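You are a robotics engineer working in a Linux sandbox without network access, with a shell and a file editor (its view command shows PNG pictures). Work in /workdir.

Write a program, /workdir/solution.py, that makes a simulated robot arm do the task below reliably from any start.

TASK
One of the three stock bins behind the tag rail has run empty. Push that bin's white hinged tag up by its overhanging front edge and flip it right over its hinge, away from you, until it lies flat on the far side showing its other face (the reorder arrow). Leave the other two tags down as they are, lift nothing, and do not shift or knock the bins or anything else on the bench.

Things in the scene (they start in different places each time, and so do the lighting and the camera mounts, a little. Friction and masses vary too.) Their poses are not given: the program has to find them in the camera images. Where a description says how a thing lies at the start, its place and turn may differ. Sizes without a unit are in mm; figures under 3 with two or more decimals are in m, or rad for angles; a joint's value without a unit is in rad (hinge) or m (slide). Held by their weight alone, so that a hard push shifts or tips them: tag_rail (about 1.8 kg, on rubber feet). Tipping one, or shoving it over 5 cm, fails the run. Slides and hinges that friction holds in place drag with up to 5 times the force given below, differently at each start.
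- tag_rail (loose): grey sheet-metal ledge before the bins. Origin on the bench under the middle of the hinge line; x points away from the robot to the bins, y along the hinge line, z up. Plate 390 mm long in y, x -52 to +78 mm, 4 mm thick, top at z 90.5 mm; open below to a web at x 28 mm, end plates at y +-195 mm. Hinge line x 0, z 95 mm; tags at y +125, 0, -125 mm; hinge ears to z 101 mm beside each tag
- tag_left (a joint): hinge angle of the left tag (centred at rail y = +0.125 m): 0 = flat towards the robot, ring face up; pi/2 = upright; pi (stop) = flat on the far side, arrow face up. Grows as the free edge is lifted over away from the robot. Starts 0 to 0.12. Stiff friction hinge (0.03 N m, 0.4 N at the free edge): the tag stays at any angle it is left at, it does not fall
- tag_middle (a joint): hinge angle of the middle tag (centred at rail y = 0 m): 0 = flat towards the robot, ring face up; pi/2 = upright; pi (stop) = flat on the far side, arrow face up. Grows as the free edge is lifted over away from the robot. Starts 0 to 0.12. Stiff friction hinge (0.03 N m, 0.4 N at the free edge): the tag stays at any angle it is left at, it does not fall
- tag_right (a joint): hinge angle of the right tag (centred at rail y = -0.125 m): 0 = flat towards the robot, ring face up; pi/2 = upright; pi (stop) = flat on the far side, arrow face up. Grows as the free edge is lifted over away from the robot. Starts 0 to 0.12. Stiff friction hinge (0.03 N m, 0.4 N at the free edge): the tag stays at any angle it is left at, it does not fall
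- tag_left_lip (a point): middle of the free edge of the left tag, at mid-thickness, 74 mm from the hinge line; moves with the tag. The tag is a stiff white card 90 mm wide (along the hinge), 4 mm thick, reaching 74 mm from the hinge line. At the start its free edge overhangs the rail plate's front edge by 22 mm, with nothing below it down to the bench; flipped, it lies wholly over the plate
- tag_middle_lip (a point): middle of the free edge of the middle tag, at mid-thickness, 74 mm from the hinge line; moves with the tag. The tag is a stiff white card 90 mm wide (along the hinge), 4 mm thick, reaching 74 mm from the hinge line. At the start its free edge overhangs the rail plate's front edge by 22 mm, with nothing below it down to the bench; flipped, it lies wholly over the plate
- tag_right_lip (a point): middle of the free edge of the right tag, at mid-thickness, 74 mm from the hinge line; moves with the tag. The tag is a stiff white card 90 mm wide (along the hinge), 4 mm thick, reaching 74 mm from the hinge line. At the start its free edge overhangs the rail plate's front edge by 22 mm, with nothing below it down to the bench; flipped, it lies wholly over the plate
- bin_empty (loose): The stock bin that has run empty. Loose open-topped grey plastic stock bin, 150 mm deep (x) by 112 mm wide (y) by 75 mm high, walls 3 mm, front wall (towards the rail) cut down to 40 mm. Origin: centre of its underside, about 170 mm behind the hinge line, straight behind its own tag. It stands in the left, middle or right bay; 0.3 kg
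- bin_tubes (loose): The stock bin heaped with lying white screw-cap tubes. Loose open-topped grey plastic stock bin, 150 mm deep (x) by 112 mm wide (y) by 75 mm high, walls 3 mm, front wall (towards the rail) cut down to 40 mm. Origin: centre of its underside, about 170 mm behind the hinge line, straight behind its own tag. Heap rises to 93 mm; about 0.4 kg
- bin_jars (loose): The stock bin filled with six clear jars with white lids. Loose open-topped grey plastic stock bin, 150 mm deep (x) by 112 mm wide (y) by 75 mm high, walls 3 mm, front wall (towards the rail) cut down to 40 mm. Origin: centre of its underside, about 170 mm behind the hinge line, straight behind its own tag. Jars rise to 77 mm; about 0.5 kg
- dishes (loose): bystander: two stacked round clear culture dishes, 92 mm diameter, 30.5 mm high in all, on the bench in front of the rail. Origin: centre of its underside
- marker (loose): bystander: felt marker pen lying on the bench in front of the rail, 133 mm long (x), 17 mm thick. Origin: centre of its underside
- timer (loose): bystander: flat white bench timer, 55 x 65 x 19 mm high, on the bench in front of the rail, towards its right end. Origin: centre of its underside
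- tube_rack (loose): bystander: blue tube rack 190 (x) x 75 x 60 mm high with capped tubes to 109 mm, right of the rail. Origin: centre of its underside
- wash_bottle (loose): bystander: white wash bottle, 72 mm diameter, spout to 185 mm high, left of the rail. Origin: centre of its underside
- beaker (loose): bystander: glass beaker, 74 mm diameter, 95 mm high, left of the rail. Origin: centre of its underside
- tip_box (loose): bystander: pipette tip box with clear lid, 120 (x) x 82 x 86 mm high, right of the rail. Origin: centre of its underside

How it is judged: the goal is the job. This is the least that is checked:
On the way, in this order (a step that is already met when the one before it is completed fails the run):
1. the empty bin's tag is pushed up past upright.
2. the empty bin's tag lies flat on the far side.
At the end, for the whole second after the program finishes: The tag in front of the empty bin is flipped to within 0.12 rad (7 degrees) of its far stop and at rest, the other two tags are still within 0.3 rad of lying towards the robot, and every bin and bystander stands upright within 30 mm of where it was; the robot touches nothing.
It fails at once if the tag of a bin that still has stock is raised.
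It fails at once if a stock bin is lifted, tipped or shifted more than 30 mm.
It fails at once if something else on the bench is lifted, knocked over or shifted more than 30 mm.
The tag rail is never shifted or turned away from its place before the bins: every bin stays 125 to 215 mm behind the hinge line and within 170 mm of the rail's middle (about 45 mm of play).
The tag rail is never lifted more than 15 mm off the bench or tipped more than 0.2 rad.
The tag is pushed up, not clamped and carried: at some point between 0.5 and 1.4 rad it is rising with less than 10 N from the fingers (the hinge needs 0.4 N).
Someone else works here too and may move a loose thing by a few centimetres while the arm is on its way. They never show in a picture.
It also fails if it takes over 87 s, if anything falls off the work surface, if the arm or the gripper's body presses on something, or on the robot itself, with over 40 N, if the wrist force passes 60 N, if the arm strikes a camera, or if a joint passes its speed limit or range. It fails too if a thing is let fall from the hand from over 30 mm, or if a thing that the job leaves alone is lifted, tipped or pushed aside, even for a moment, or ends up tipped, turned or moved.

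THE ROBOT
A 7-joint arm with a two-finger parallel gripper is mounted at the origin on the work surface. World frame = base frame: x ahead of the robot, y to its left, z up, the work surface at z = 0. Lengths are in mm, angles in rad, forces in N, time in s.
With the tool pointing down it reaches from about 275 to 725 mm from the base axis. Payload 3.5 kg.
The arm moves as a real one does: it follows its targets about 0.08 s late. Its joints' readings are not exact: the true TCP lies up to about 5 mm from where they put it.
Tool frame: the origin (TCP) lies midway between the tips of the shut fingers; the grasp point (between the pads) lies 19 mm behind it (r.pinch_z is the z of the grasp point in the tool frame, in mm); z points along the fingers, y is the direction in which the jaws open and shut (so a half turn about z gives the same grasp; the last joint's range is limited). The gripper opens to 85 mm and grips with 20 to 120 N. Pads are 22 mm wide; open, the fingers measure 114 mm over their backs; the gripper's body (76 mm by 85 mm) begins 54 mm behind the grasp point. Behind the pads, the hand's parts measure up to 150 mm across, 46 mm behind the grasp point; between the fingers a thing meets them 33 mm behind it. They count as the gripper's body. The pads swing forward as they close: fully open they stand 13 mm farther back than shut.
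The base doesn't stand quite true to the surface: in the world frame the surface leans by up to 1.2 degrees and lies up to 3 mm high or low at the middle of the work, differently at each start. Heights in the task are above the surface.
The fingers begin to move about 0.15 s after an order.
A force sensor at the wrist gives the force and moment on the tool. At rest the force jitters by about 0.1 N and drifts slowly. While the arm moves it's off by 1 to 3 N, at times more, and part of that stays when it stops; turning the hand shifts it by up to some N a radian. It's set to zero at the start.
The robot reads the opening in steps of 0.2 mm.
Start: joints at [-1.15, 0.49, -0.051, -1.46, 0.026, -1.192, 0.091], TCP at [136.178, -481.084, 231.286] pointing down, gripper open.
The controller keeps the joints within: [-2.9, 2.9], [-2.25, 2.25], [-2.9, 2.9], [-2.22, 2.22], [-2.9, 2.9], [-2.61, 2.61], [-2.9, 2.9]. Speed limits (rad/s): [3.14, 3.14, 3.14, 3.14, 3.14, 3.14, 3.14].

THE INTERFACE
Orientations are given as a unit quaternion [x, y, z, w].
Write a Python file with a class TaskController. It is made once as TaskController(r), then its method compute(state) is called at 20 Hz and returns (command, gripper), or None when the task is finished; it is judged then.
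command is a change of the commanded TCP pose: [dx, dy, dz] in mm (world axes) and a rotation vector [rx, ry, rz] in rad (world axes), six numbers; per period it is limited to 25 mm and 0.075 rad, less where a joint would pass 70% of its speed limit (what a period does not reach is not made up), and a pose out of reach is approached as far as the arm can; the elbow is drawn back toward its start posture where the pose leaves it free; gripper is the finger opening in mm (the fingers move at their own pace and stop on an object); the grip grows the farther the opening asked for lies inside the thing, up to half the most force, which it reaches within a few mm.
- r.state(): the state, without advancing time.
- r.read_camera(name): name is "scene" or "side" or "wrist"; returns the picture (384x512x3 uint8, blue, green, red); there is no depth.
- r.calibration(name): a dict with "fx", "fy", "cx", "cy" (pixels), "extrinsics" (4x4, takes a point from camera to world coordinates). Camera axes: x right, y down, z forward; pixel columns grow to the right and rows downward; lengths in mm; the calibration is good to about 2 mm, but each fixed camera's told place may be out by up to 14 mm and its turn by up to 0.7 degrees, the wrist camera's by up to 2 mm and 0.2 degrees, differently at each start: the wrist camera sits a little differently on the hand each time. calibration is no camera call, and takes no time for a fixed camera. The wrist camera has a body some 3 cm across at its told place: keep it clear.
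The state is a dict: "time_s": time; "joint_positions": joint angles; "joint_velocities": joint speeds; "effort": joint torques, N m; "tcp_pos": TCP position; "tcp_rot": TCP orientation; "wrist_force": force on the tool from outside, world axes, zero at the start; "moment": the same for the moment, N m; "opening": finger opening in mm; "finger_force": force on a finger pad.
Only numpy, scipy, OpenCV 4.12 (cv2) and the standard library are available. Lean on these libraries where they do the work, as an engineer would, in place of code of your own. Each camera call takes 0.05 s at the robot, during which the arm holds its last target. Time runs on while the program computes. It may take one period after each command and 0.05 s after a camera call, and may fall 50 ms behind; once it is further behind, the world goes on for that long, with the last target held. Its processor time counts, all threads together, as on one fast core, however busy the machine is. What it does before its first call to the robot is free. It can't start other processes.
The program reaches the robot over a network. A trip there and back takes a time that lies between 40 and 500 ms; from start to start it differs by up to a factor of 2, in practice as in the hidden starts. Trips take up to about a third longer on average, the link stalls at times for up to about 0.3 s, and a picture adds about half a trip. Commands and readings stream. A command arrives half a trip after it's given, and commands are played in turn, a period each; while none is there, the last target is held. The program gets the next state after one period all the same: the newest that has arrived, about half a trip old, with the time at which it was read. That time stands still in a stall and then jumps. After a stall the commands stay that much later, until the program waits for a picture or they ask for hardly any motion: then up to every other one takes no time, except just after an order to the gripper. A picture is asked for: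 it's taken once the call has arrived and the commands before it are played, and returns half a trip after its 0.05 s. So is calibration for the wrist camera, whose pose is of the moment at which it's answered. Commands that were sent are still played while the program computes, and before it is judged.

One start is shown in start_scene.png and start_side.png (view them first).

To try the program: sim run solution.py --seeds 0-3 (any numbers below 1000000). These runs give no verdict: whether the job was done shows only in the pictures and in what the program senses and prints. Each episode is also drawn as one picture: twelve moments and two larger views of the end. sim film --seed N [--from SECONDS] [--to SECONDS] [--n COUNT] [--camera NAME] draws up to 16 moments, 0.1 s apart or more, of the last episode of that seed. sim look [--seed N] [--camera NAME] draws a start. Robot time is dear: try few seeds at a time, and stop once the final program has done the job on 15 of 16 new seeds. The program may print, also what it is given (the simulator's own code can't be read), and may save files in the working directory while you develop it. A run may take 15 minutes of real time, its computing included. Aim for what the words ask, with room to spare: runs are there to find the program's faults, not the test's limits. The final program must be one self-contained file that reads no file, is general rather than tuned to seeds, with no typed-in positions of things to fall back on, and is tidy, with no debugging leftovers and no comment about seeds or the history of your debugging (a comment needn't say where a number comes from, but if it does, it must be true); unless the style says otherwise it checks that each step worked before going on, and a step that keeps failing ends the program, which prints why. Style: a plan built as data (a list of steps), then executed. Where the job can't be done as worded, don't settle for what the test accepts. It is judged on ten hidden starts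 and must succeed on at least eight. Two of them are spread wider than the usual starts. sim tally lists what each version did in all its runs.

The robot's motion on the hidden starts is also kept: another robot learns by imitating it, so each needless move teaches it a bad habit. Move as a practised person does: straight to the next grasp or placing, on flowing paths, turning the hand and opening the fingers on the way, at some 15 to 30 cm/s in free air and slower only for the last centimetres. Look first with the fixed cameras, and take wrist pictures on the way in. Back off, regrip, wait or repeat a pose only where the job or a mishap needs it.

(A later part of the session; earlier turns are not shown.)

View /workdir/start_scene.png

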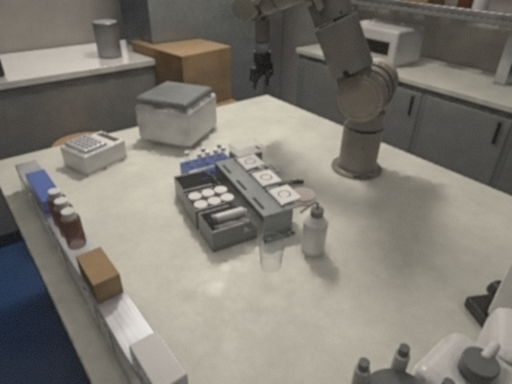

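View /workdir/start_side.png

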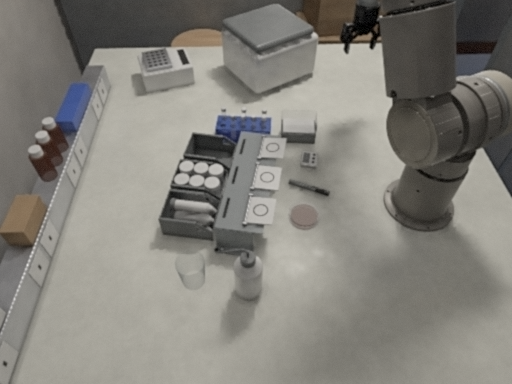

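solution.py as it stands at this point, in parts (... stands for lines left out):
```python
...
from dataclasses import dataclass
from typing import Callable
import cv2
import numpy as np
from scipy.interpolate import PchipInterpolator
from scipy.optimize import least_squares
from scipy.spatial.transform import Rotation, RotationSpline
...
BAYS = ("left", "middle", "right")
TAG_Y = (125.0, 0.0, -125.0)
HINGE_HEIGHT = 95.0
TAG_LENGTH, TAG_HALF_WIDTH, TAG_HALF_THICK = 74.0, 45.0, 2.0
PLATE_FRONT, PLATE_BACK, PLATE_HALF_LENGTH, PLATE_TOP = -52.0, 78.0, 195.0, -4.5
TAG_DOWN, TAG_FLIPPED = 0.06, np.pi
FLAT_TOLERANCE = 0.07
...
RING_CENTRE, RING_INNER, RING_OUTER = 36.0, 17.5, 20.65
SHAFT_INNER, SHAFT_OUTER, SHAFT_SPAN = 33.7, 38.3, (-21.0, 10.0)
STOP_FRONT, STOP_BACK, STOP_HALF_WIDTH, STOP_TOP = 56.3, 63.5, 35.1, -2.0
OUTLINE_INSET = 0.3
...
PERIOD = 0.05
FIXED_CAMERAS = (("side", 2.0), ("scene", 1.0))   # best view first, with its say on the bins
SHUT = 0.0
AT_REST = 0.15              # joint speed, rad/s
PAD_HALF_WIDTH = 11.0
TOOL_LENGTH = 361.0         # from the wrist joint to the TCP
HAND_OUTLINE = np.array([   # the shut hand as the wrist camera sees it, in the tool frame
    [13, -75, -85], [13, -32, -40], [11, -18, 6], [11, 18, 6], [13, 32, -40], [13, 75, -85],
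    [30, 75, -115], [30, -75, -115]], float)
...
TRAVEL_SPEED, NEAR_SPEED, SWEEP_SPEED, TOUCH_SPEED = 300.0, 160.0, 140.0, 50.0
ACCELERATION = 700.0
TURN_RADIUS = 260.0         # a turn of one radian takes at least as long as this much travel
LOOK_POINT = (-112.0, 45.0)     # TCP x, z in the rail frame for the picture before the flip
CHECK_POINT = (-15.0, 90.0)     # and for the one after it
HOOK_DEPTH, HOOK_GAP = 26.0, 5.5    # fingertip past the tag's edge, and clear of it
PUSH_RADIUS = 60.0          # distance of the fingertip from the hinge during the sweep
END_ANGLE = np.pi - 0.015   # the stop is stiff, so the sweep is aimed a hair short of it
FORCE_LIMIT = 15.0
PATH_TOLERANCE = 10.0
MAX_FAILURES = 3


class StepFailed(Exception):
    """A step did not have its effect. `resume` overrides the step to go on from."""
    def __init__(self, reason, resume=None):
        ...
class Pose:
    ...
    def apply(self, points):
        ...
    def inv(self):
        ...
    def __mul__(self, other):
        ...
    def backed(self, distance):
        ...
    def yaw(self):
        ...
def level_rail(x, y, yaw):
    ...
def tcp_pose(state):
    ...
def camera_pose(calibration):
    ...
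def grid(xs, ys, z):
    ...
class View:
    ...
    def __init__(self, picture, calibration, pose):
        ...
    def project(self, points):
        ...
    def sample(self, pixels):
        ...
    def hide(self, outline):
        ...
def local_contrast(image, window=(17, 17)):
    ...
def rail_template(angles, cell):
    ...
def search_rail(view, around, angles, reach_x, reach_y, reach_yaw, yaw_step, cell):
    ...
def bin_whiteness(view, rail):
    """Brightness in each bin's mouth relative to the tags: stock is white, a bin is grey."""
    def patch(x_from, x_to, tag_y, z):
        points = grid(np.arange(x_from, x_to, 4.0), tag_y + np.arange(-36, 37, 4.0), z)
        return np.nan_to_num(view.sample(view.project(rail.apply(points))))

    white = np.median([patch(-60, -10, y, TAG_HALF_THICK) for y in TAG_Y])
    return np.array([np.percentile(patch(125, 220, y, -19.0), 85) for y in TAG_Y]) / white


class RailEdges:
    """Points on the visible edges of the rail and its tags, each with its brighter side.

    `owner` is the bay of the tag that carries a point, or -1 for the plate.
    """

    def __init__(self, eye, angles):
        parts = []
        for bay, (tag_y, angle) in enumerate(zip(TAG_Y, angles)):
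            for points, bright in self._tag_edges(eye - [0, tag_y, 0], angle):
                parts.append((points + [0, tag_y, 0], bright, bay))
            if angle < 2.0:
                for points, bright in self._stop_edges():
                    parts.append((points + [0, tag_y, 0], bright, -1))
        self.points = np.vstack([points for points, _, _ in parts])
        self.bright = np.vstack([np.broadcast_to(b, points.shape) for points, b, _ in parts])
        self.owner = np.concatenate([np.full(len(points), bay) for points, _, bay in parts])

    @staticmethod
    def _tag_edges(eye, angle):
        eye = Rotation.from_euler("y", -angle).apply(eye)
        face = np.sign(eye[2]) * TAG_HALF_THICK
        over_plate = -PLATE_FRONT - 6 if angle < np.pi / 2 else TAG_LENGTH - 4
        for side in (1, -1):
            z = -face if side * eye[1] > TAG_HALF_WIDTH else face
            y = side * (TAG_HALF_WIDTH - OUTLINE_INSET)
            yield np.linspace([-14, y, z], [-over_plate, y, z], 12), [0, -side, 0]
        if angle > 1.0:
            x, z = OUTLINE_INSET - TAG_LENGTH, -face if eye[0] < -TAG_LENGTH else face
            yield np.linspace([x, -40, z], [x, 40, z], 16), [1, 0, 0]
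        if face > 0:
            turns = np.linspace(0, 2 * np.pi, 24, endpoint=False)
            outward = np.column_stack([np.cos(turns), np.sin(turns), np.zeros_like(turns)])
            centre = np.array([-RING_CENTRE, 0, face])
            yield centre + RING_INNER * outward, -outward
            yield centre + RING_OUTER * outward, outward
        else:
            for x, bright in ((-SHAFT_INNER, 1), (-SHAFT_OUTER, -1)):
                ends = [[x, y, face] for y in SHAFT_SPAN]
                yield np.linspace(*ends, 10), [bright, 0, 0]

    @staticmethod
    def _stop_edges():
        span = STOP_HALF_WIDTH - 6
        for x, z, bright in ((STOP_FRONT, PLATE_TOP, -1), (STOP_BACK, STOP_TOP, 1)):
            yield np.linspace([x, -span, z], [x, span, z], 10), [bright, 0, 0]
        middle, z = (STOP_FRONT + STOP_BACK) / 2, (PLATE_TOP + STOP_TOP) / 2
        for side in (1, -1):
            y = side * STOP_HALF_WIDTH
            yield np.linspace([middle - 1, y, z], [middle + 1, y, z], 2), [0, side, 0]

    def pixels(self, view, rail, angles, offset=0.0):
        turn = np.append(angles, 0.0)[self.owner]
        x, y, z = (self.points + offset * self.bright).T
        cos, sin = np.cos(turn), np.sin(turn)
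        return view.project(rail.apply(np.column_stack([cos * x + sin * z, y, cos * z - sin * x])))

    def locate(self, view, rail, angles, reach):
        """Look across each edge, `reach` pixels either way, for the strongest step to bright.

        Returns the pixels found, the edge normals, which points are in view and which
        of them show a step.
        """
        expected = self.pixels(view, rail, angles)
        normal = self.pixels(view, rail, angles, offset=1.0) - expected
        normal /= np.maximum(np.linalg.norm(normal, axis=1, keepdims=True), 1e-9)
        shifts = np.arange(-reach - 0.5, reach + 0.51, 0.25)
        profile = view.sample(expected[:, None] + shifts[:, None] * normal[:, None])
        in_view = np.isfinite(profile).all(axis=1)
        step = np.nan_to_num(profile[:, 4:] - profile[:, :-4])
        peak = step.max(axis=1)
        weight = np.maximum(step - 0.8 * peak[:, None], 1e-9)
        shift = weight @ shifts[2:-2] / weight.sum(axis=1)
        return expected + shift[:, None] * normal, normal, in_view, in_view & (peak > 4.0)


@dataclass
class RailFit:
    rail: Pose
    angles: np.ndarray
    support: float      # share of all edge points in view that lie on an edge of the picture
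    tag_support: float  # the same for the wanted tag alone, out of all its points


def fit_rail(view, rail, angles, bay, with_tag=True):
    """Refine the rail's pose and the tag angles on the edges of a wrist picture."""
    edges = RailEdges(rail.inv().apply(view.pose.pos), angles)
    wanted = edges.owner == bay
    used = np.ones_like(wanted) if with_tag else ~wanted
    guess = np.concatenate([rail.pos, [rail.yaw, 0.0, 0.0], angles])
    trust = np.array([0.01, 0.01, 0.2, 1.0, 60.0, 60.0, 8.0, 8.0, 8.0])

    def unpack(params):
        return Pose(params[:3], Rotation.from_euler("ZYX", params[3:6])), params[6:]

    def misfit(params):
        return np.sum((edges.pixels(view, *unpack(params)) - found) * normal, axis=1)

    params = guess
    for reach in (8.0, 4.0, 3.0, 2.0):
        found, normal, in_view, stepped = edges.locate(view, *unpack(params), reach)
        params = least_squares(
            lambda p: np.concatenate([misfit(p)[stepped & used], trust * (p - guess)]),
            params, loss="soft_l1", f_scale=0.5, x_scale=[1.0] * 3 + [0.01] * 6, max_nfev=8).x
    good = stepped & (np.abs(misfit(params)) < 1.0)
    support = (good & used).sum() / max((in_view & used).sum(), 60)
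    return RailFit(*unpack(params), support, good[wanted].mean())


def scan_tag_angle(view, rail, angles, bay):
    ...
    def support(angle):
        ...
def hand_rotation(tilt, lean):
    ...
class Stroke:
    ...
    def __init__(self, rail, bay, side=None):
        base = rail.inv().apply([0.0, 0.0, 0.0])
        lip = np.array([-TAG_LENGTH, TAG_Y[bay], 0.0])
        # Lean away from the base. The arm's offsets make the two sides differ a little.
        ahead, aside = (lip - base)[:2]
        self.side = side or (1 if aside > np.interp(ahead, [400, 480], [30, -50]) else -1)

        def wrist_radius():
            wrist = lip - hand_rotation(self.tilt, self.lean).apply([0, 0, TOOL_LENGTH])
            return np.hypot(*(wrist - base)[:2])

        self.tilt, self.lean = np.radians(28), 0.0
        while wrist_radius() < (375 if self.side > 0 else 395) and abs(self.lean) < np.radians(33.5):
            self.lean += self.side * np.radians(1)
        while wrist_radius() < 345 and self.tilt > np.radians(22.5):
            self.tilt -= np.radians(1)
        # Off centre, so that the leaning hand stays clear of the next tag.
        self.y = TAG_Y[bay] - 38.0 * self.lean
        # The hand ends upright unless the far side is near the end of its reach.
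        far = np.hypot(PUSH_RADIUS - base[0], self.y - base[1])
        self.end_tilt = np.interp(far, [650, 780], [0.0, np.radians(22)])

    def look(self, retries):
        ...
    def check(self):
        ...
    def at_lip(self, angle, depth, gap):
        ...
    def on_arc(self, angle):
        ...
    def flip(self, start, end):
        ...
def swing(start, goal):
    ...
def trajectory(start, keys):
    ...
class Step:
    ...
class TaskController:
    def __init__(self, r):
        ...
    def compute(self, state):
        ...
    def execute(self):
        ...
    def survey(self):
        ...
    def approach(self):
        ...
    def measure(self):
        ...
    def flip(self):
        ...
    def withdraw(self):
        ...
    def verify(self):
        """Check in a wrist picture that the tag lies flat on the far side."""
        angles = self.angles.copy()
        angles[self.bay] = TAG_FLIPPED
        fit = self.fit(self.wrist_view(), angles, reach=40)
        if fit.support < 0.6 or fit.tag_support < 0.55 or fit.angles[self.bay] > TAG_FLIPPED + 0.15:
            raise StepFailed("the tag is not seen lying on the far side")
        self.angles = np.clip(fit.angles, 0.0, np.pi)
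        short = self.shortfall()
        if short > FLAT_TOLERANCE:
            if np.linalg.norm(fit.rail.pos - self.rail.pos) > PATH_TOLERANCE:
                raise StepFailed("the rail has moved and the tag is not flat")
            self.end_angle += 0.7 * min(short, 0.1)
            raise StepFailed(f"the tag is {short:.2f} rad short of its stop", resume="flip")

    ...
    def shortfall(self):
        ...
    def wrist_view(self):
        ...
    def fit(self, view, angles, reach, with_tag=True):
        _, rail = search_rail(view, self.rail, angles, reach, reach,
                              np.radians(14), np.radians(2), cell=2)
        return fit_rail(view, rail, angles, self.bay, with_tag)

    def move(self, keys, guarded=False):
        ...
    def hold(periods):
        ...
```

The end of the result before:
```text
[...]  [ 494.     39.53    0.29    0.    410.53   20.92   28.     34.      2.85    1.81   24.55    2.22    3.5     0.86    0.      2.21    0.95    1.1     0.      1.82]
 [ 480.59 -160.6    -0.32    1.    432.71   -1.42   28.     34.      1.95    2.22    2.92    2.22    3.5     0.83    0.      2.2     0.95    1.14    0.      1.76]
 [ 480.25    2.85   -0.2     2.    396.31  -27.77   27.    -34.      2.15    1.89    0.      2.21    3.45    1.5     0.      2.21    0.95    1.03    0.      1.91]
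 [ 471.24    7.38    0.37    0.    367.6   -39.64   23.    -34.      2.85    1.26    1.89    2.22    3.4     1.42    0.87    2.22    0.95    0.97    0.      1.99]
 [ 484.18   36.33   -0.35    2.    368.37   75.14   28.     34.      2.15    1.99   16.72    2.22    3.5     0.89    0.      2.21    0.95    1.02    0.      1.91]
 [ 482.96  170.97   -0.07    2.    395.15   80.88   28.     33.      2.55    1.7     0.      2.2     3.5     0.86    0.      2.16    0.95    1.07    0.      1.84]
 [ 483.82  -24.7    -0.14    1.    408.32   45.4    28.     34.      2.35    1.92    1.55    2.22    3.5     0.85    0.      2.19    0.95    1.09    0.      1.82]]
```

```bash
cd /workdir; python3 - <<'E'
s=open('solution.py').read()
s=s.replace("reach=64","reach=MOVED_REACH").replace("FORCE_LIMIT = 15.0","MOVED_REACH = 90            # how far from its surveyed place the rail is looked for\nFORCE_LIMIT = 15.0")
s=s.replace("""        while wrist_radius() < (375 if self.side > 0 else 395) and abs(self.lean) < np.radians(33.5):
""","""        wanted_radius = 375 if self.side > 0 else 395
        while wrist_radius() < wanted_radius and abs(self.lean) < np.radians(33.5):
""").replace("""        if fit.support < 0.6 or fit.tag_support < 0.55 or fit.angles[self.bay] > TAG_FLIPPED + 0.15:
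""","""        possible = fit.angles[self.bay] < TAG_FLIPPED + 0.15
        if fit.support < 0.6 or fit.tag_support < 0.55 or not possible:
""")
open('solution.py','w').write(s)
t=open('dev/tv3.py').read().replace("[45,10]","[80,10]").replace("[64,40]","[90,40]").replace("range(16)","range(24)").replace("t>=4","t>=10");open('dev/tv3.py','w').write(t)
E
OMP_NUM_THREADS=1 python3 dev/tv3.py | head -24
```

```text
[[3.15 3.14 3.14 3.16 3.13 3.13 3.16 3.14 3.15 3.1  2.96 3.11]
 [1.   0.87 0.96 0.99 1.   0.98 0.94 0.97 1.   0.99 0.57 1.  ]
 [1.   1.   1.   1.   1.   1.   1.   1.   1.   1.   0.2  1.  ]]
0 0 120
[[  0.     0.     0.     0.     0.68   0.08]
 [  0.     0.     0.     0.     0.93   1.  ]
 [  0.     0.     0.02   0.     0.96   1.  ]
 [  0.02   0.01   0.04   0.     1.     1.  ]
 [  0.47 125.17   0.78   0.05   1.     1.  ]]
bad 1
[[  0.     0.    -0.47 125.17   0.78   0.05   0.68   0.08]]
0 1 168
[[  0.     0.     0.     0.     0.7    0.04]
 [  0.     0.     0.     0.     0.82   0.57]
 [  0.01   0.01   0.03   0.     0.93   1.  ]
 [  0.1    0.06   0.2    0.01   0.99   1.  ]
 [  0.59 124.99   0.77   0.22   1.     1.  ]]
bad 1
[[   0.      1.      0.06 -124.99    0.07   -0.22    0.78    0.04]]
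1 0 120
[[0.   0.   0.   0.   0.57 0.2 ]
 [0.   0.   0.   0.   0.87 1.  ]
 [0.   0.   0.01 0.   0.98 1.  ]
 [0.   0.01 0.12 0.   1.   1.  ]
```

```bash
cd /workdir; python3 - <<'E'
s=open('solution.py').read()
a="""        return fit_rail(view, rail, angles, self.bay, with_tag)
"""
assert a in s
s=s.replace(a,"""        # The bays look alike, so a place one bay along competes if it is within reach too.
        aside = self.rail.inv().apply(rail.pos)[1]
        places = [Pose(rail.apply([0.0, shift, 0.0]), rail.rot)
                  for shift in TAG_Y if shift == 0 or abs(aside + shift) < reach]
        return max((fit_rail(view, place, angles, self.bay, with_tag) for place in places),
                   key=lambda fit: fit.support)
""")
open('solution.py','w').write(s)
E
OMP_NUM_THREADS=1 python3 dev/tv3.py | head -19; sim run solution.py --seeds 137,105,156,150,2000-2003
```

```text
[[3.15 3.14 3.14 3.16 3.13 3.13 3.16 3.14 3.15 3.1  2.96 3.11]
 [1.   0.87 0.96 0.99 1.   0.98 0.94 0.97 1.   0.99 0.57 1.  ]
 [1.   1.   1.   1.   1.   1.   1.   1.   1.   1.   0.2  1.  ]]
0 0 120
[[  0.     0.     0.     0.     0.92   0.17]
 [  0.     0.     0.     0.     0.93   0.99]
 [  0.01   0.     0.02   0.     0.97   1.  ]
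 [  0.04 124.99   0.09   0.     1.     1.  ]
 [  0.6  126.4    0.95   0.08   1.     1.  ]]
bad 15
[[   0.      0.      0.05  125.02   -0.1    -0.07    1.      1.  ]
 [   0.      0.      0.05  125.02   -0.09   -0.07    1.      1.  ]
 [   0.      0.      0.05  125.02   -0.1    -0.07    1.      1.  ]
 [   0.      0.      0.58  126.38   -0.91   -0.05    0.94    0.97]
 [   0.      0.      0.59  126.39   -0.92   -0.05    0.95    0.99]
 [   0.      0.      0.6   126.4    -0.95   -0.05    0.95    0.99]
 [   0.      0.      0.37  124.97   -0.3    -0.03    1.      0.17]
 [   0.      0.      0.32  124.99   -0.19   -0.03    1.      0.17]
 [   0.      0.      0.37  124.97   -0.29   -0.03    1.      0.17]
seed 137: ran (9.31 s, 0.36 s of it while the program computed)
  peaks (forces smoothed over 0.04 s; joint_speed as a share of its limit): {'wrist_N': 3.67, 'joint_speed': 0.45}
  printed:
    Done: the right tag lies at 3.12 rad.
seed 105: ran (10.05 s, 0.38 s of it while the program computed)
  peaks (forces smoothed over 0.04 s; joint_speed as a share of its limit): {'wrist_N': 5.27, 'joint_speed': 0.54}
  printed:
    Done: the right tag lies at 3.13 rad.
seed 156: ran (9.97 s, 0.4 s of it while the program computed)
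  peaks (forces smoothed over 0.04 s; joint_speed as a share of its limit): {'wrist_N': 8.24, 'joint_speed': 0.55}
  printed:
    Done: the left tag lies at 3.14 rad.
seed 150: ran (10.55 s, 0.34 s of it while the program computed)
  peaks (forces smoothed over 0.04 s; joint_speed as a share of its limit): {'wrist_N': 16.35, 'joint_speed': 0.48}
  printed:
    Done: the right tag lies at 3.14 rad.
seed 2000: ran (11.36 s, 0.38 s of it while the program computed)
  peaks (forces smoothed over 0.04 s; joint_speed as a share of its limit): {'wrist_N': 5.26, 'joint_speed': 0.43}
  printed:
    Done: the left tag lies at 3.14 rad.
seed 2001: ran (9.27 s, 0.39 s of it while the program computed)
  peaks (forces smoothed over 0.04 s; joint_speed as a share of its limit): {'wrist_N': 6.59, 'joint_speed': 0.4}
  printed:
    Done: the right tag lies at 3.14 rad.
seed 2002: ran (10.52 s, 0.37 s of it while the program computed)
  peaks (forces smoothed over 0.04 s; joint_speed as a share of its limit): {'wrist_N': 3.46, 'joint_speed': 0.43}
  printed:
    Done: the middle tag lies at 3.12 rad.
seed 2003: ran (10.71 s, 0.36 s of it while the program computed)
  peaks (forces smoothed over 0.04 s; joint_speed as a share of its limit): {'wrist_N': 5.36, 'joint_speed': 0.48}
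  printed:
    Done: the right tag lies at 3.13 rad.
seed 105 drawn, picture: /workdir/pics/film_28_105.png
seed 137 drawn, picture: /workdir/pics/film_28_137.png
seed 150 drawn, picture: /workdir/pics/film_28_150.png
seed 156 drawn, picture: /workdir/pics/film_28_156.png
seed 2000 drawn, picture: /workdir/pics/film_28_2000.png
seed 2001 drawn, picture: /workdir/pics/film_28_2001.png
seed 2002 drawn, picture: /workdir/pics/film_28_2002.png
seed 2003 drawn, picture: /workdir/pics/film_28_2003.png
8 run
```

```bash
cd /workdir; python3 - <<'E'
s=open('solution.py').read()
def rep(a,b):
    global s
    assert s.count(a)==1,a
    s=s.replace(a,b)
rep("out of all its points\n","out of all its points\n    evidence: int       # edge points found, less those in view but missing\n")
rep("""    support = (good & used).sum() / max((in_view & used).sum(), 60)
    return RailFit(*unpack(params), support, good[wanted].mean())
""","""    hits, misses = (good & used).sum(), (~good & in_view & used).sum()
    support = hits / max(hits + misses, 60)
    return RailFit(*unpack(params), support, good[wanted].mean(), hits - misses)
""")
rep("key=lambda fit: fit.support","key=lambda fit: fit.evidence")
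open('solution.py','w').write(s)
E
OMP_NUM_THREADS=1 python3 dev/tv3.py | head -30
```

```text
[[3.15 3.14 3.14 3.16 3.13 3.13 3.16 3.14 3.15 3.1  2.96 3.11]
 [1.   0.87 0.96 0.99 1.   0.98 0.94 0.97 1.   0.99 0.57 1.  ]
 [1.   1.   1.   1.   1.   1.   1.   1.   1.   1.   0.2  1.  ]]
0 0 120
[[0.   0.   0.   0.   0.92 0.97]
 [0.   0.   0.   0.   0.93 1.  ]
 [0.   0.   0.02 0.   0.96 1.  ]
 [0.01 0.01 0.04 0.   1.   1.  ]
 [0.05 0.03 0.07 0.   1.   1.  ]]
bad 0
[]
0 1 168
[[  0.     0.     0.     0.     0.7    0.04]
 [  0.     0.     0.     0.     0.82   0.57]
 [  0.01   0.01   0.03   0.     0.93   1.  ]
 [  0.1    0.06   0.2    0.01   0.99   1.  ]
 [  0.59 124.99   0.77   0.22   1.     1.  ]]
bad 1
[[   0.      1.      0.06 -124.99    0.07   -0.22    0.78    0.04]]
1 0 120
[[0.   0.   0.   0.   0.57 0.2 ]
 [0.   0.   0.   0.   0.87 1.  ]
 [0.   0.   0.01 0.   0.98 1.  ]
 [0.   0.01 0.12 0.   1.   1.  ]
 [0.19 0.1  0.82 0.01 1.   1.  ]]
bad 0
[]
1 1 168
[[0.   0.   0.   0.   0.53 0.  ]
 [0.   0.   0.01 0.   0.78 0.59]
```

```bash
cd /workdir; sim run solution.py --seeds 3000-3007; sim run solution.py --seeds 3008-3015
```

```text
seed 3000: ran (9.96 s, 0.39 s of it while the program computed)
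  peaks (forces smoothed over 0.04 s; joint_speed as a share of its limit): {'wrist_N': 14.17, 'joint_speed': 0.64}
  printed:
    Done: the middle tag lies at 3.11 rad.
seed 3001: ran (10.68 s, 0.36 s of it while the program computed)
  peaks (forces smoothed over 0.04 s; joint_speed as a share of its limit): {'wrist_N': 3.68, 'joint_speed': 0.47}
  printed:
    Done: the middle tag lies at 3.10 rad.
seed 3002: ran (9.53 s, 0.35 s of it while the program computed)
  peaks (forces smoothed over 0.04 s; joint_speed as a share of its limit): {'wrist_N': 3.43, 'joint_speed': 0.53}
  printed:
    Done: the right tag lies at 3.12 rad.
seed 3003: ran (11.32 s, 0.38 s of it while the program computed)
  peaks (forces smoothed over 0.04 s; joint_speed as a share of its limit): {'wrist_N': 14.61, 'joint_speed': 0.41}
  printed:
    Done: the left tag lies at 3.14 rad.
seed 3004: ran (10.87 s, 0.37 s of it while the program computed)
  peaks (forces smoothed over 0.04 s; joint_speed as a share of its limit): {'wrist_N': 5.86, 'joint_speed': 0.45}
  printed:
    Done: the left tag lies at 3.13 rad.
seed 3005: ran (10.89 s, 0.37 s of it while the program computed)
  peaks (forces smoothed over 0.04 s; joint_speed as a share of its limit): {'wrist_N': 2.54, 'joint_speed': 0.44}
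  printed:
    Done: the left tag lies at 3.14 rad.
seed 3006: ran (10.55 s, 0.38 s of it while the program computed)
  peaks (forces smoothed over 0.04 s; joint_speed as a share of its limit): {'wrist_N': 10.57, 'joint_speed': 0.53}
  printed:
    Done: the left tag lies at 3.13 rad.
seed 3007: ran (9.62 s, 0.37 s of it while the program computed)
  peaks (forces smoothed over 0.04 s; joint_speed as a share of its limit): {'wrist_N': 4.72, 'joint_speed': 0.49}
  printed:
    Done: the right tag lies at 3.08 rad.
seed 3000 drawn, picture: /workdir/pics/film_36_3000.png
seed 3001 drawn, picture: /workdir/pics/film_36_3001.png
seed 3002 drawn, picture: /workdir/pics/film_36_3002.png
seed 3003 drawn, picture: /workdir/pics/film_36_3003.png
seed 3004 drawn, picture: /workdir/pics/film_36_3004.png
seed 3005 drawn, picture: /workdir/pics/film_36_3005.png
seed 3006 drawn, picture: /workdir/pics/film_36_3006.png
seed 3007 drawn, picture: /workdir/pics/film_36_3007.png
8 run
seed 3008: ran (10.16 s, 0.35 s of it while the program computed)
  peaks (forces smoothed over 0.04 s; joint_speed as a share of its limit): {'wrist_N': 4.03, 'joint_speed': 0.47}
  printed:
    Done: the right tag lies at 3.12 rad.
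seed 3009: ran (10.74 s, 0.36 s of it while the program computed)
  peaks (forces smoothed over 0.04 s; joint_speed as a share of its limit): {'wrist_N': 8.1, 'joint_speed': 0.4}
  printed:
    Done: the left tag lies at 3.13 rad.
seed 3010: ran (10.1 s, 0.34 s of it while the program computed)
  peaks (forces smoothed over 0.04 s; joint_speed as a share of its limit): {'wrist_N': 10.36, 'joint_speed': 0.5}
  printed:
    Done: the left tag lies at 3.14 rad.
seed 3011: ran (9.93 s, 0.35 s of it while the program computed)
  peaks (forces smoothed over 0.04 s; joint_speed as a share of its limit): {'wrist_N': 3.26, 'joint_speed': 0.51}
  printed:
    Done: the left tag lies at 3.11 rad.
seed 3012: ran (9.89 s, 0.36 s of it while the program computed)
  peaks (forces smoothed over 0.04 s; joint_speed as a share of its limit): {'wrist_N': 2.06, 'joint_speed': 0.47}
  printed:
    Done: the right tag lies at 3.09 rad.
seed 3013: ran (8.87 s, 0.37 s of it while the program computed)
  peaks (forces smoothed over 0.04 s; joint_speed as a share of its limit): {'wrist_N': 3.4, 'joint_speed': 0.57}
  printed:
    Done: the right tag lies at 3.14 rad.
seed 3014: ran (9.77 s, 0.38 s of it while the program computed)
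  peaks (forces smoothed over 0.04 s; joint_speed as a share of its limit): {'wrist_N': 3.75, 'joint_speed': 0.45}
  printed:
    Done: the left tag lies at 3.12 rad.
seed 3015: ran (10.27 s, 0.38 s of it while the program computed)
  peaks (forces smoothed over 0.04 s; joint_speed as a share of its limit): {'wrist_N': 1.93, 'joint_speed': 0.7}
  printed:
    Done: the left tag lies at 3.14 rad.
seed 3008 drawn, picture: /workdir/pics/film_44_3008.png
seed 3009 drawn, picture: /workdir/pics/film_44_3009.png
seed 3010 drawn, picture: /workdir/pics/film_44_3010.png
seed 3011 drawn, picture: /workdir/pics/film_44_3011.png
seed 3012 drawn, picture: /workdir/pics/film_44_3012.png
seed 3013 drawn, picture: /workdir/pics/film_44_3013.png
seed 3014 drawn, picture: /workdir/pics/film_44_3014.png
seed 3015 drawn, picture: /workdir/pics/film_44_3015.png
8 run
```

```bash
cd /workdir; python3 - <<'E'
import cv2,numpy as np,glob
W=[];Dd=[]
for s in range(3000,3016):
    im=cv2.imread(glob.glob(f'pics/film_*_{s}.png')[0]);w=cv2.resize(im[675:,:600],(440,330),interpolation=cv2.INTER_AREA)
    cv2.putText(w,str(s),(5,320),0,.7,(0,255,255),2);W.append(w)
    a,b=im[:225,:300],im[450:675,900:]
    d=np.abs(a.astype(int)-b).max(2);v=b.copy();v[d>28]=(0,0,255)
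    Dd.append(cv2.resize(v[55:205,50:250],(440,330),interpolation=cv2.INTER_CUBIC))
for n,T in(('m',W),('m2',Dd)):cv2.imwrite(f'pics/{n}.png',np.vstack([np.hstack(T[i:i+4]) for i in range(0,16,4)]))
E
sim tally
```

View /workdir/pics/m.png

View /workdir/pics/m2.png

```text
version 1, dev/probe0.py: 2 runs, on seeds 0-1; peak wrist force 0 N, highest fall 0 mm, largest shift of a thing to be left alone 0 mm
version 2, dev/probe1.py: 3 runs, on seeds 0-2; peak wrist force 2 N, highest fall 0 mm, largest shift of a thing to be left alone 0 mm
version 3, dev/dbg.py: 3 runs, on seeds 0-2; peak wrist force 14 N, highest fall 0 mm, largest shift of a thing to be left alone 0 mm
version 4, dev/dbg.py: 8 runs, on seeds 107,109,115-116,122,134,136,143; peak wrist force 21 N, highest fall 0 mm, largest shift of a thing to be left alone 0 mm
version 5, dev/dbgf.py: 3 runs, on seeds 101-102,108; peak wrist force 10 N, highest fall 0 mm, largest shift of a thing to be left alone 0 mm
version 6, dev/dbgf.py: 1 runs, on seeds 108; peak wrist force 17 N, highest fall 0 mm, largest shift of a thing to be left alone 0 mm
version 7, solution.py: 8 runs, on seeds 105,137,150,156,2000-2003; peak wrist force 16 N, highest fall 0 mm, largest shift of a thing to be left alone 0 mm
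version 8, solution.py as it stands: 16 runs, on seeds 3000-3015; peak wrist force 15 N, highest fall 0 mm, largest shift of a thing to be left alone 0 mm
```

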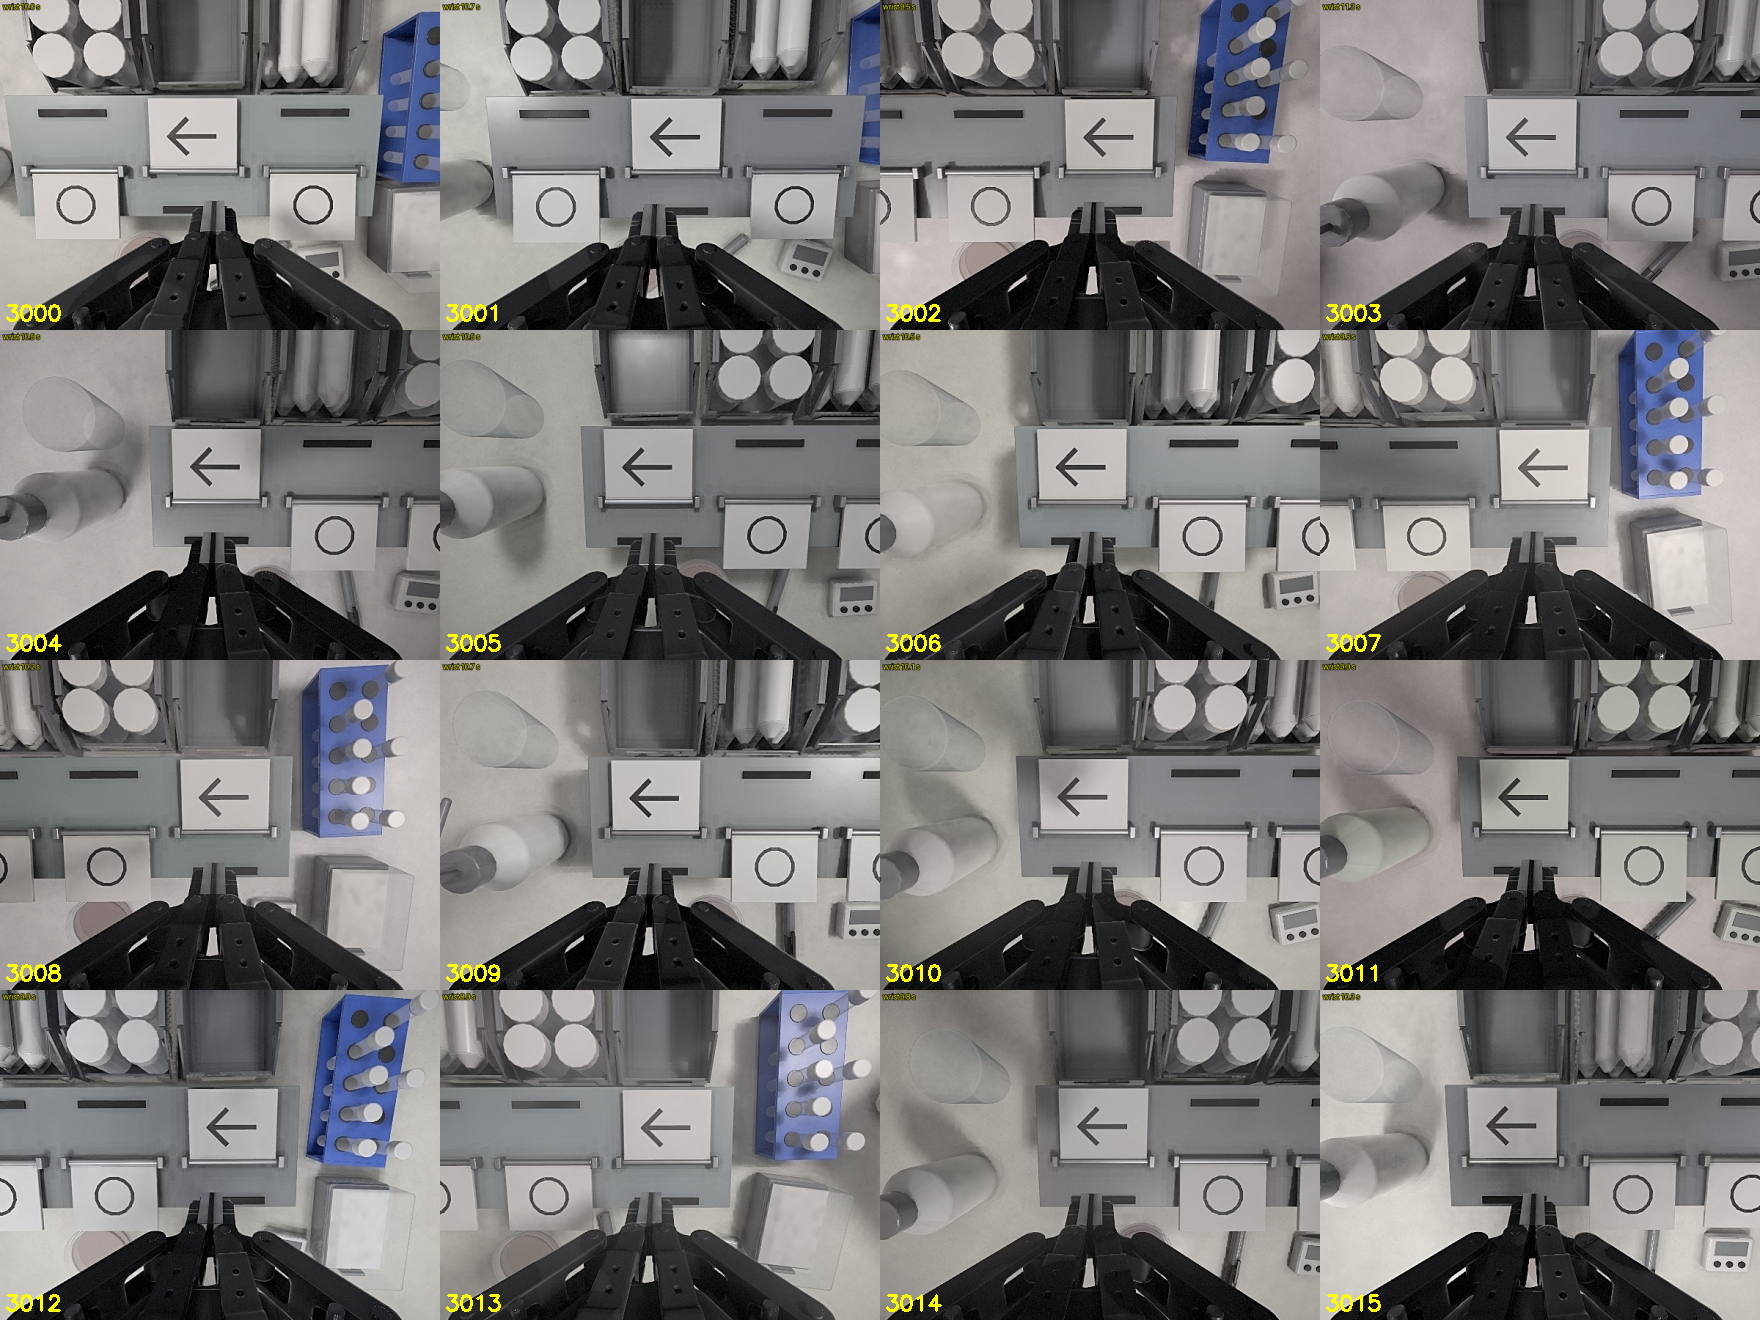

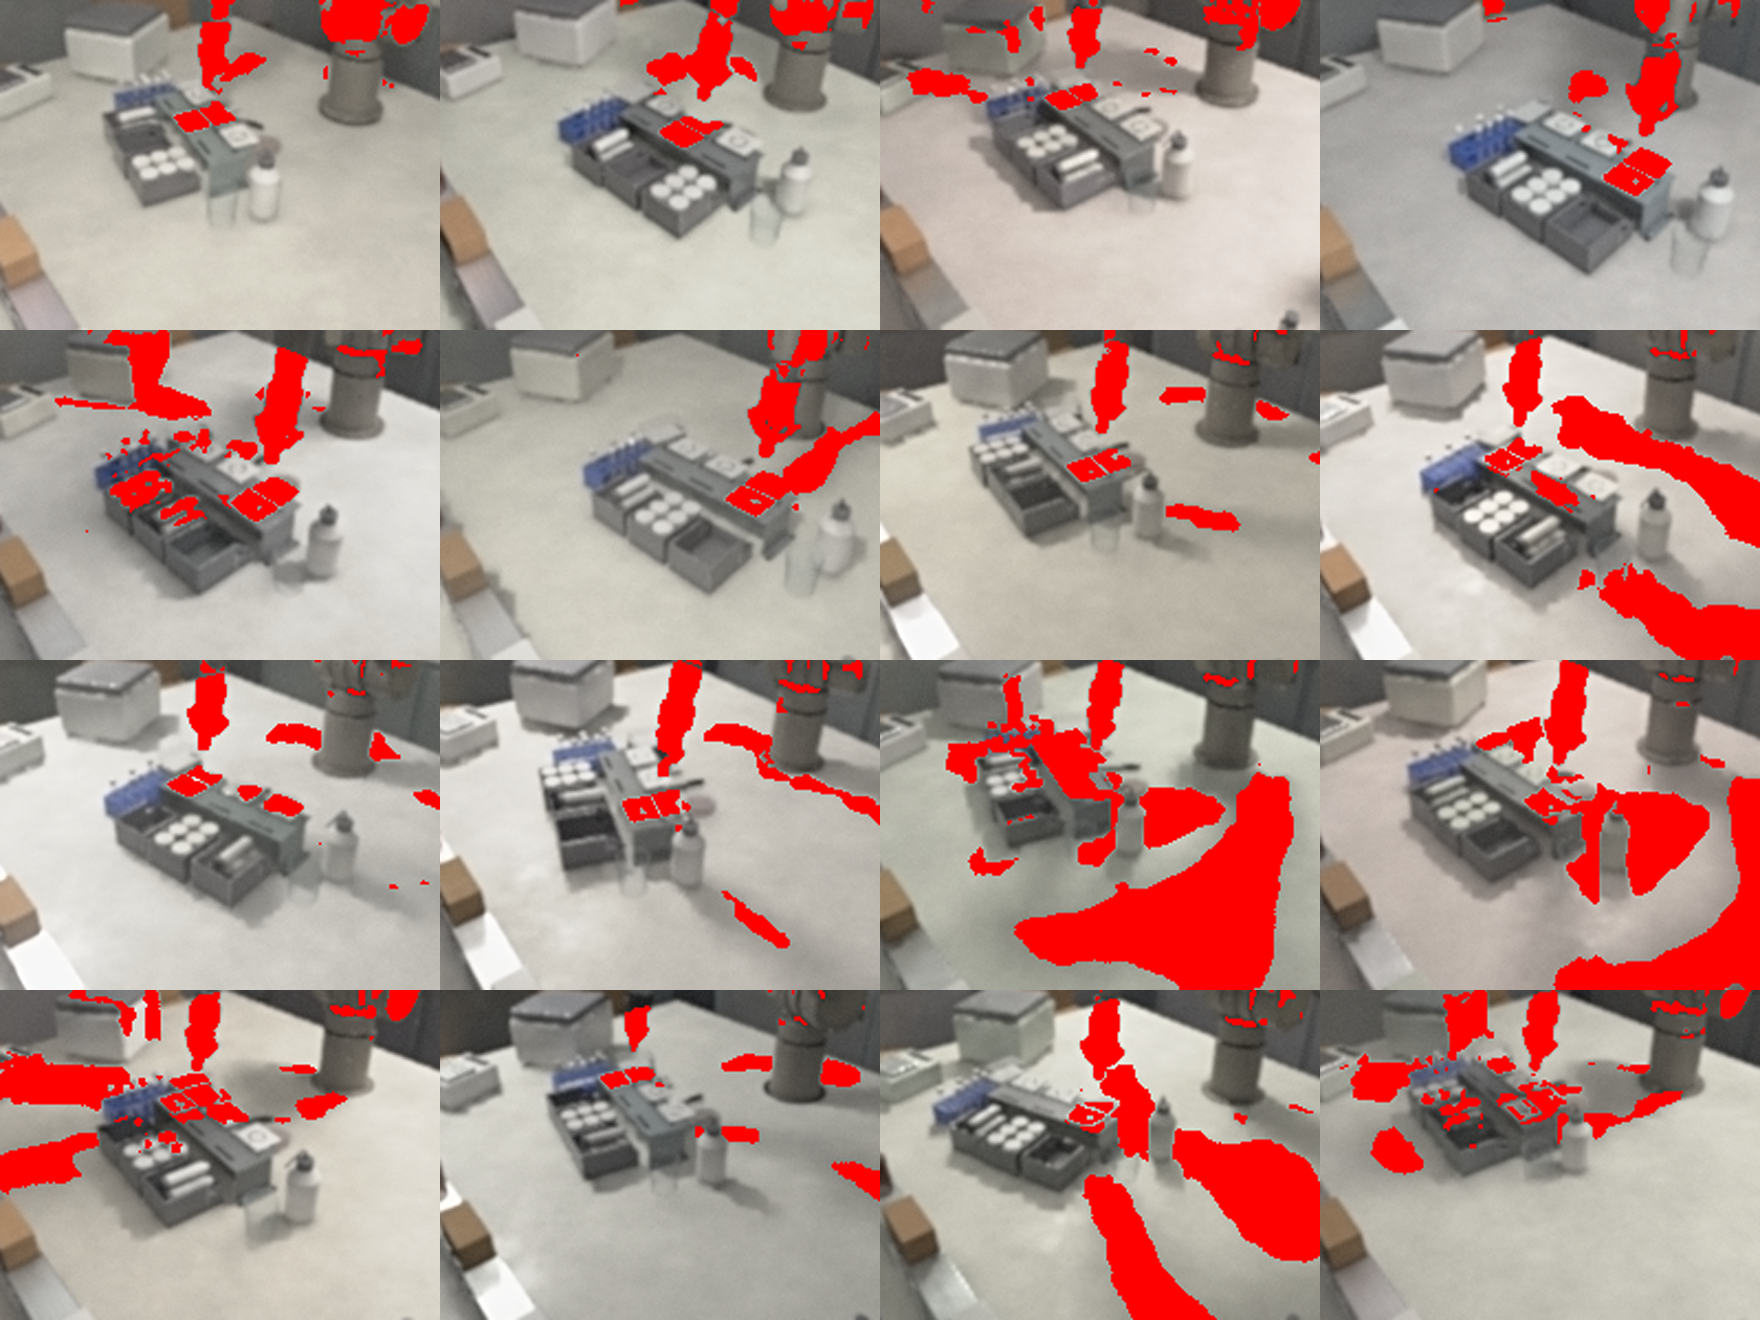

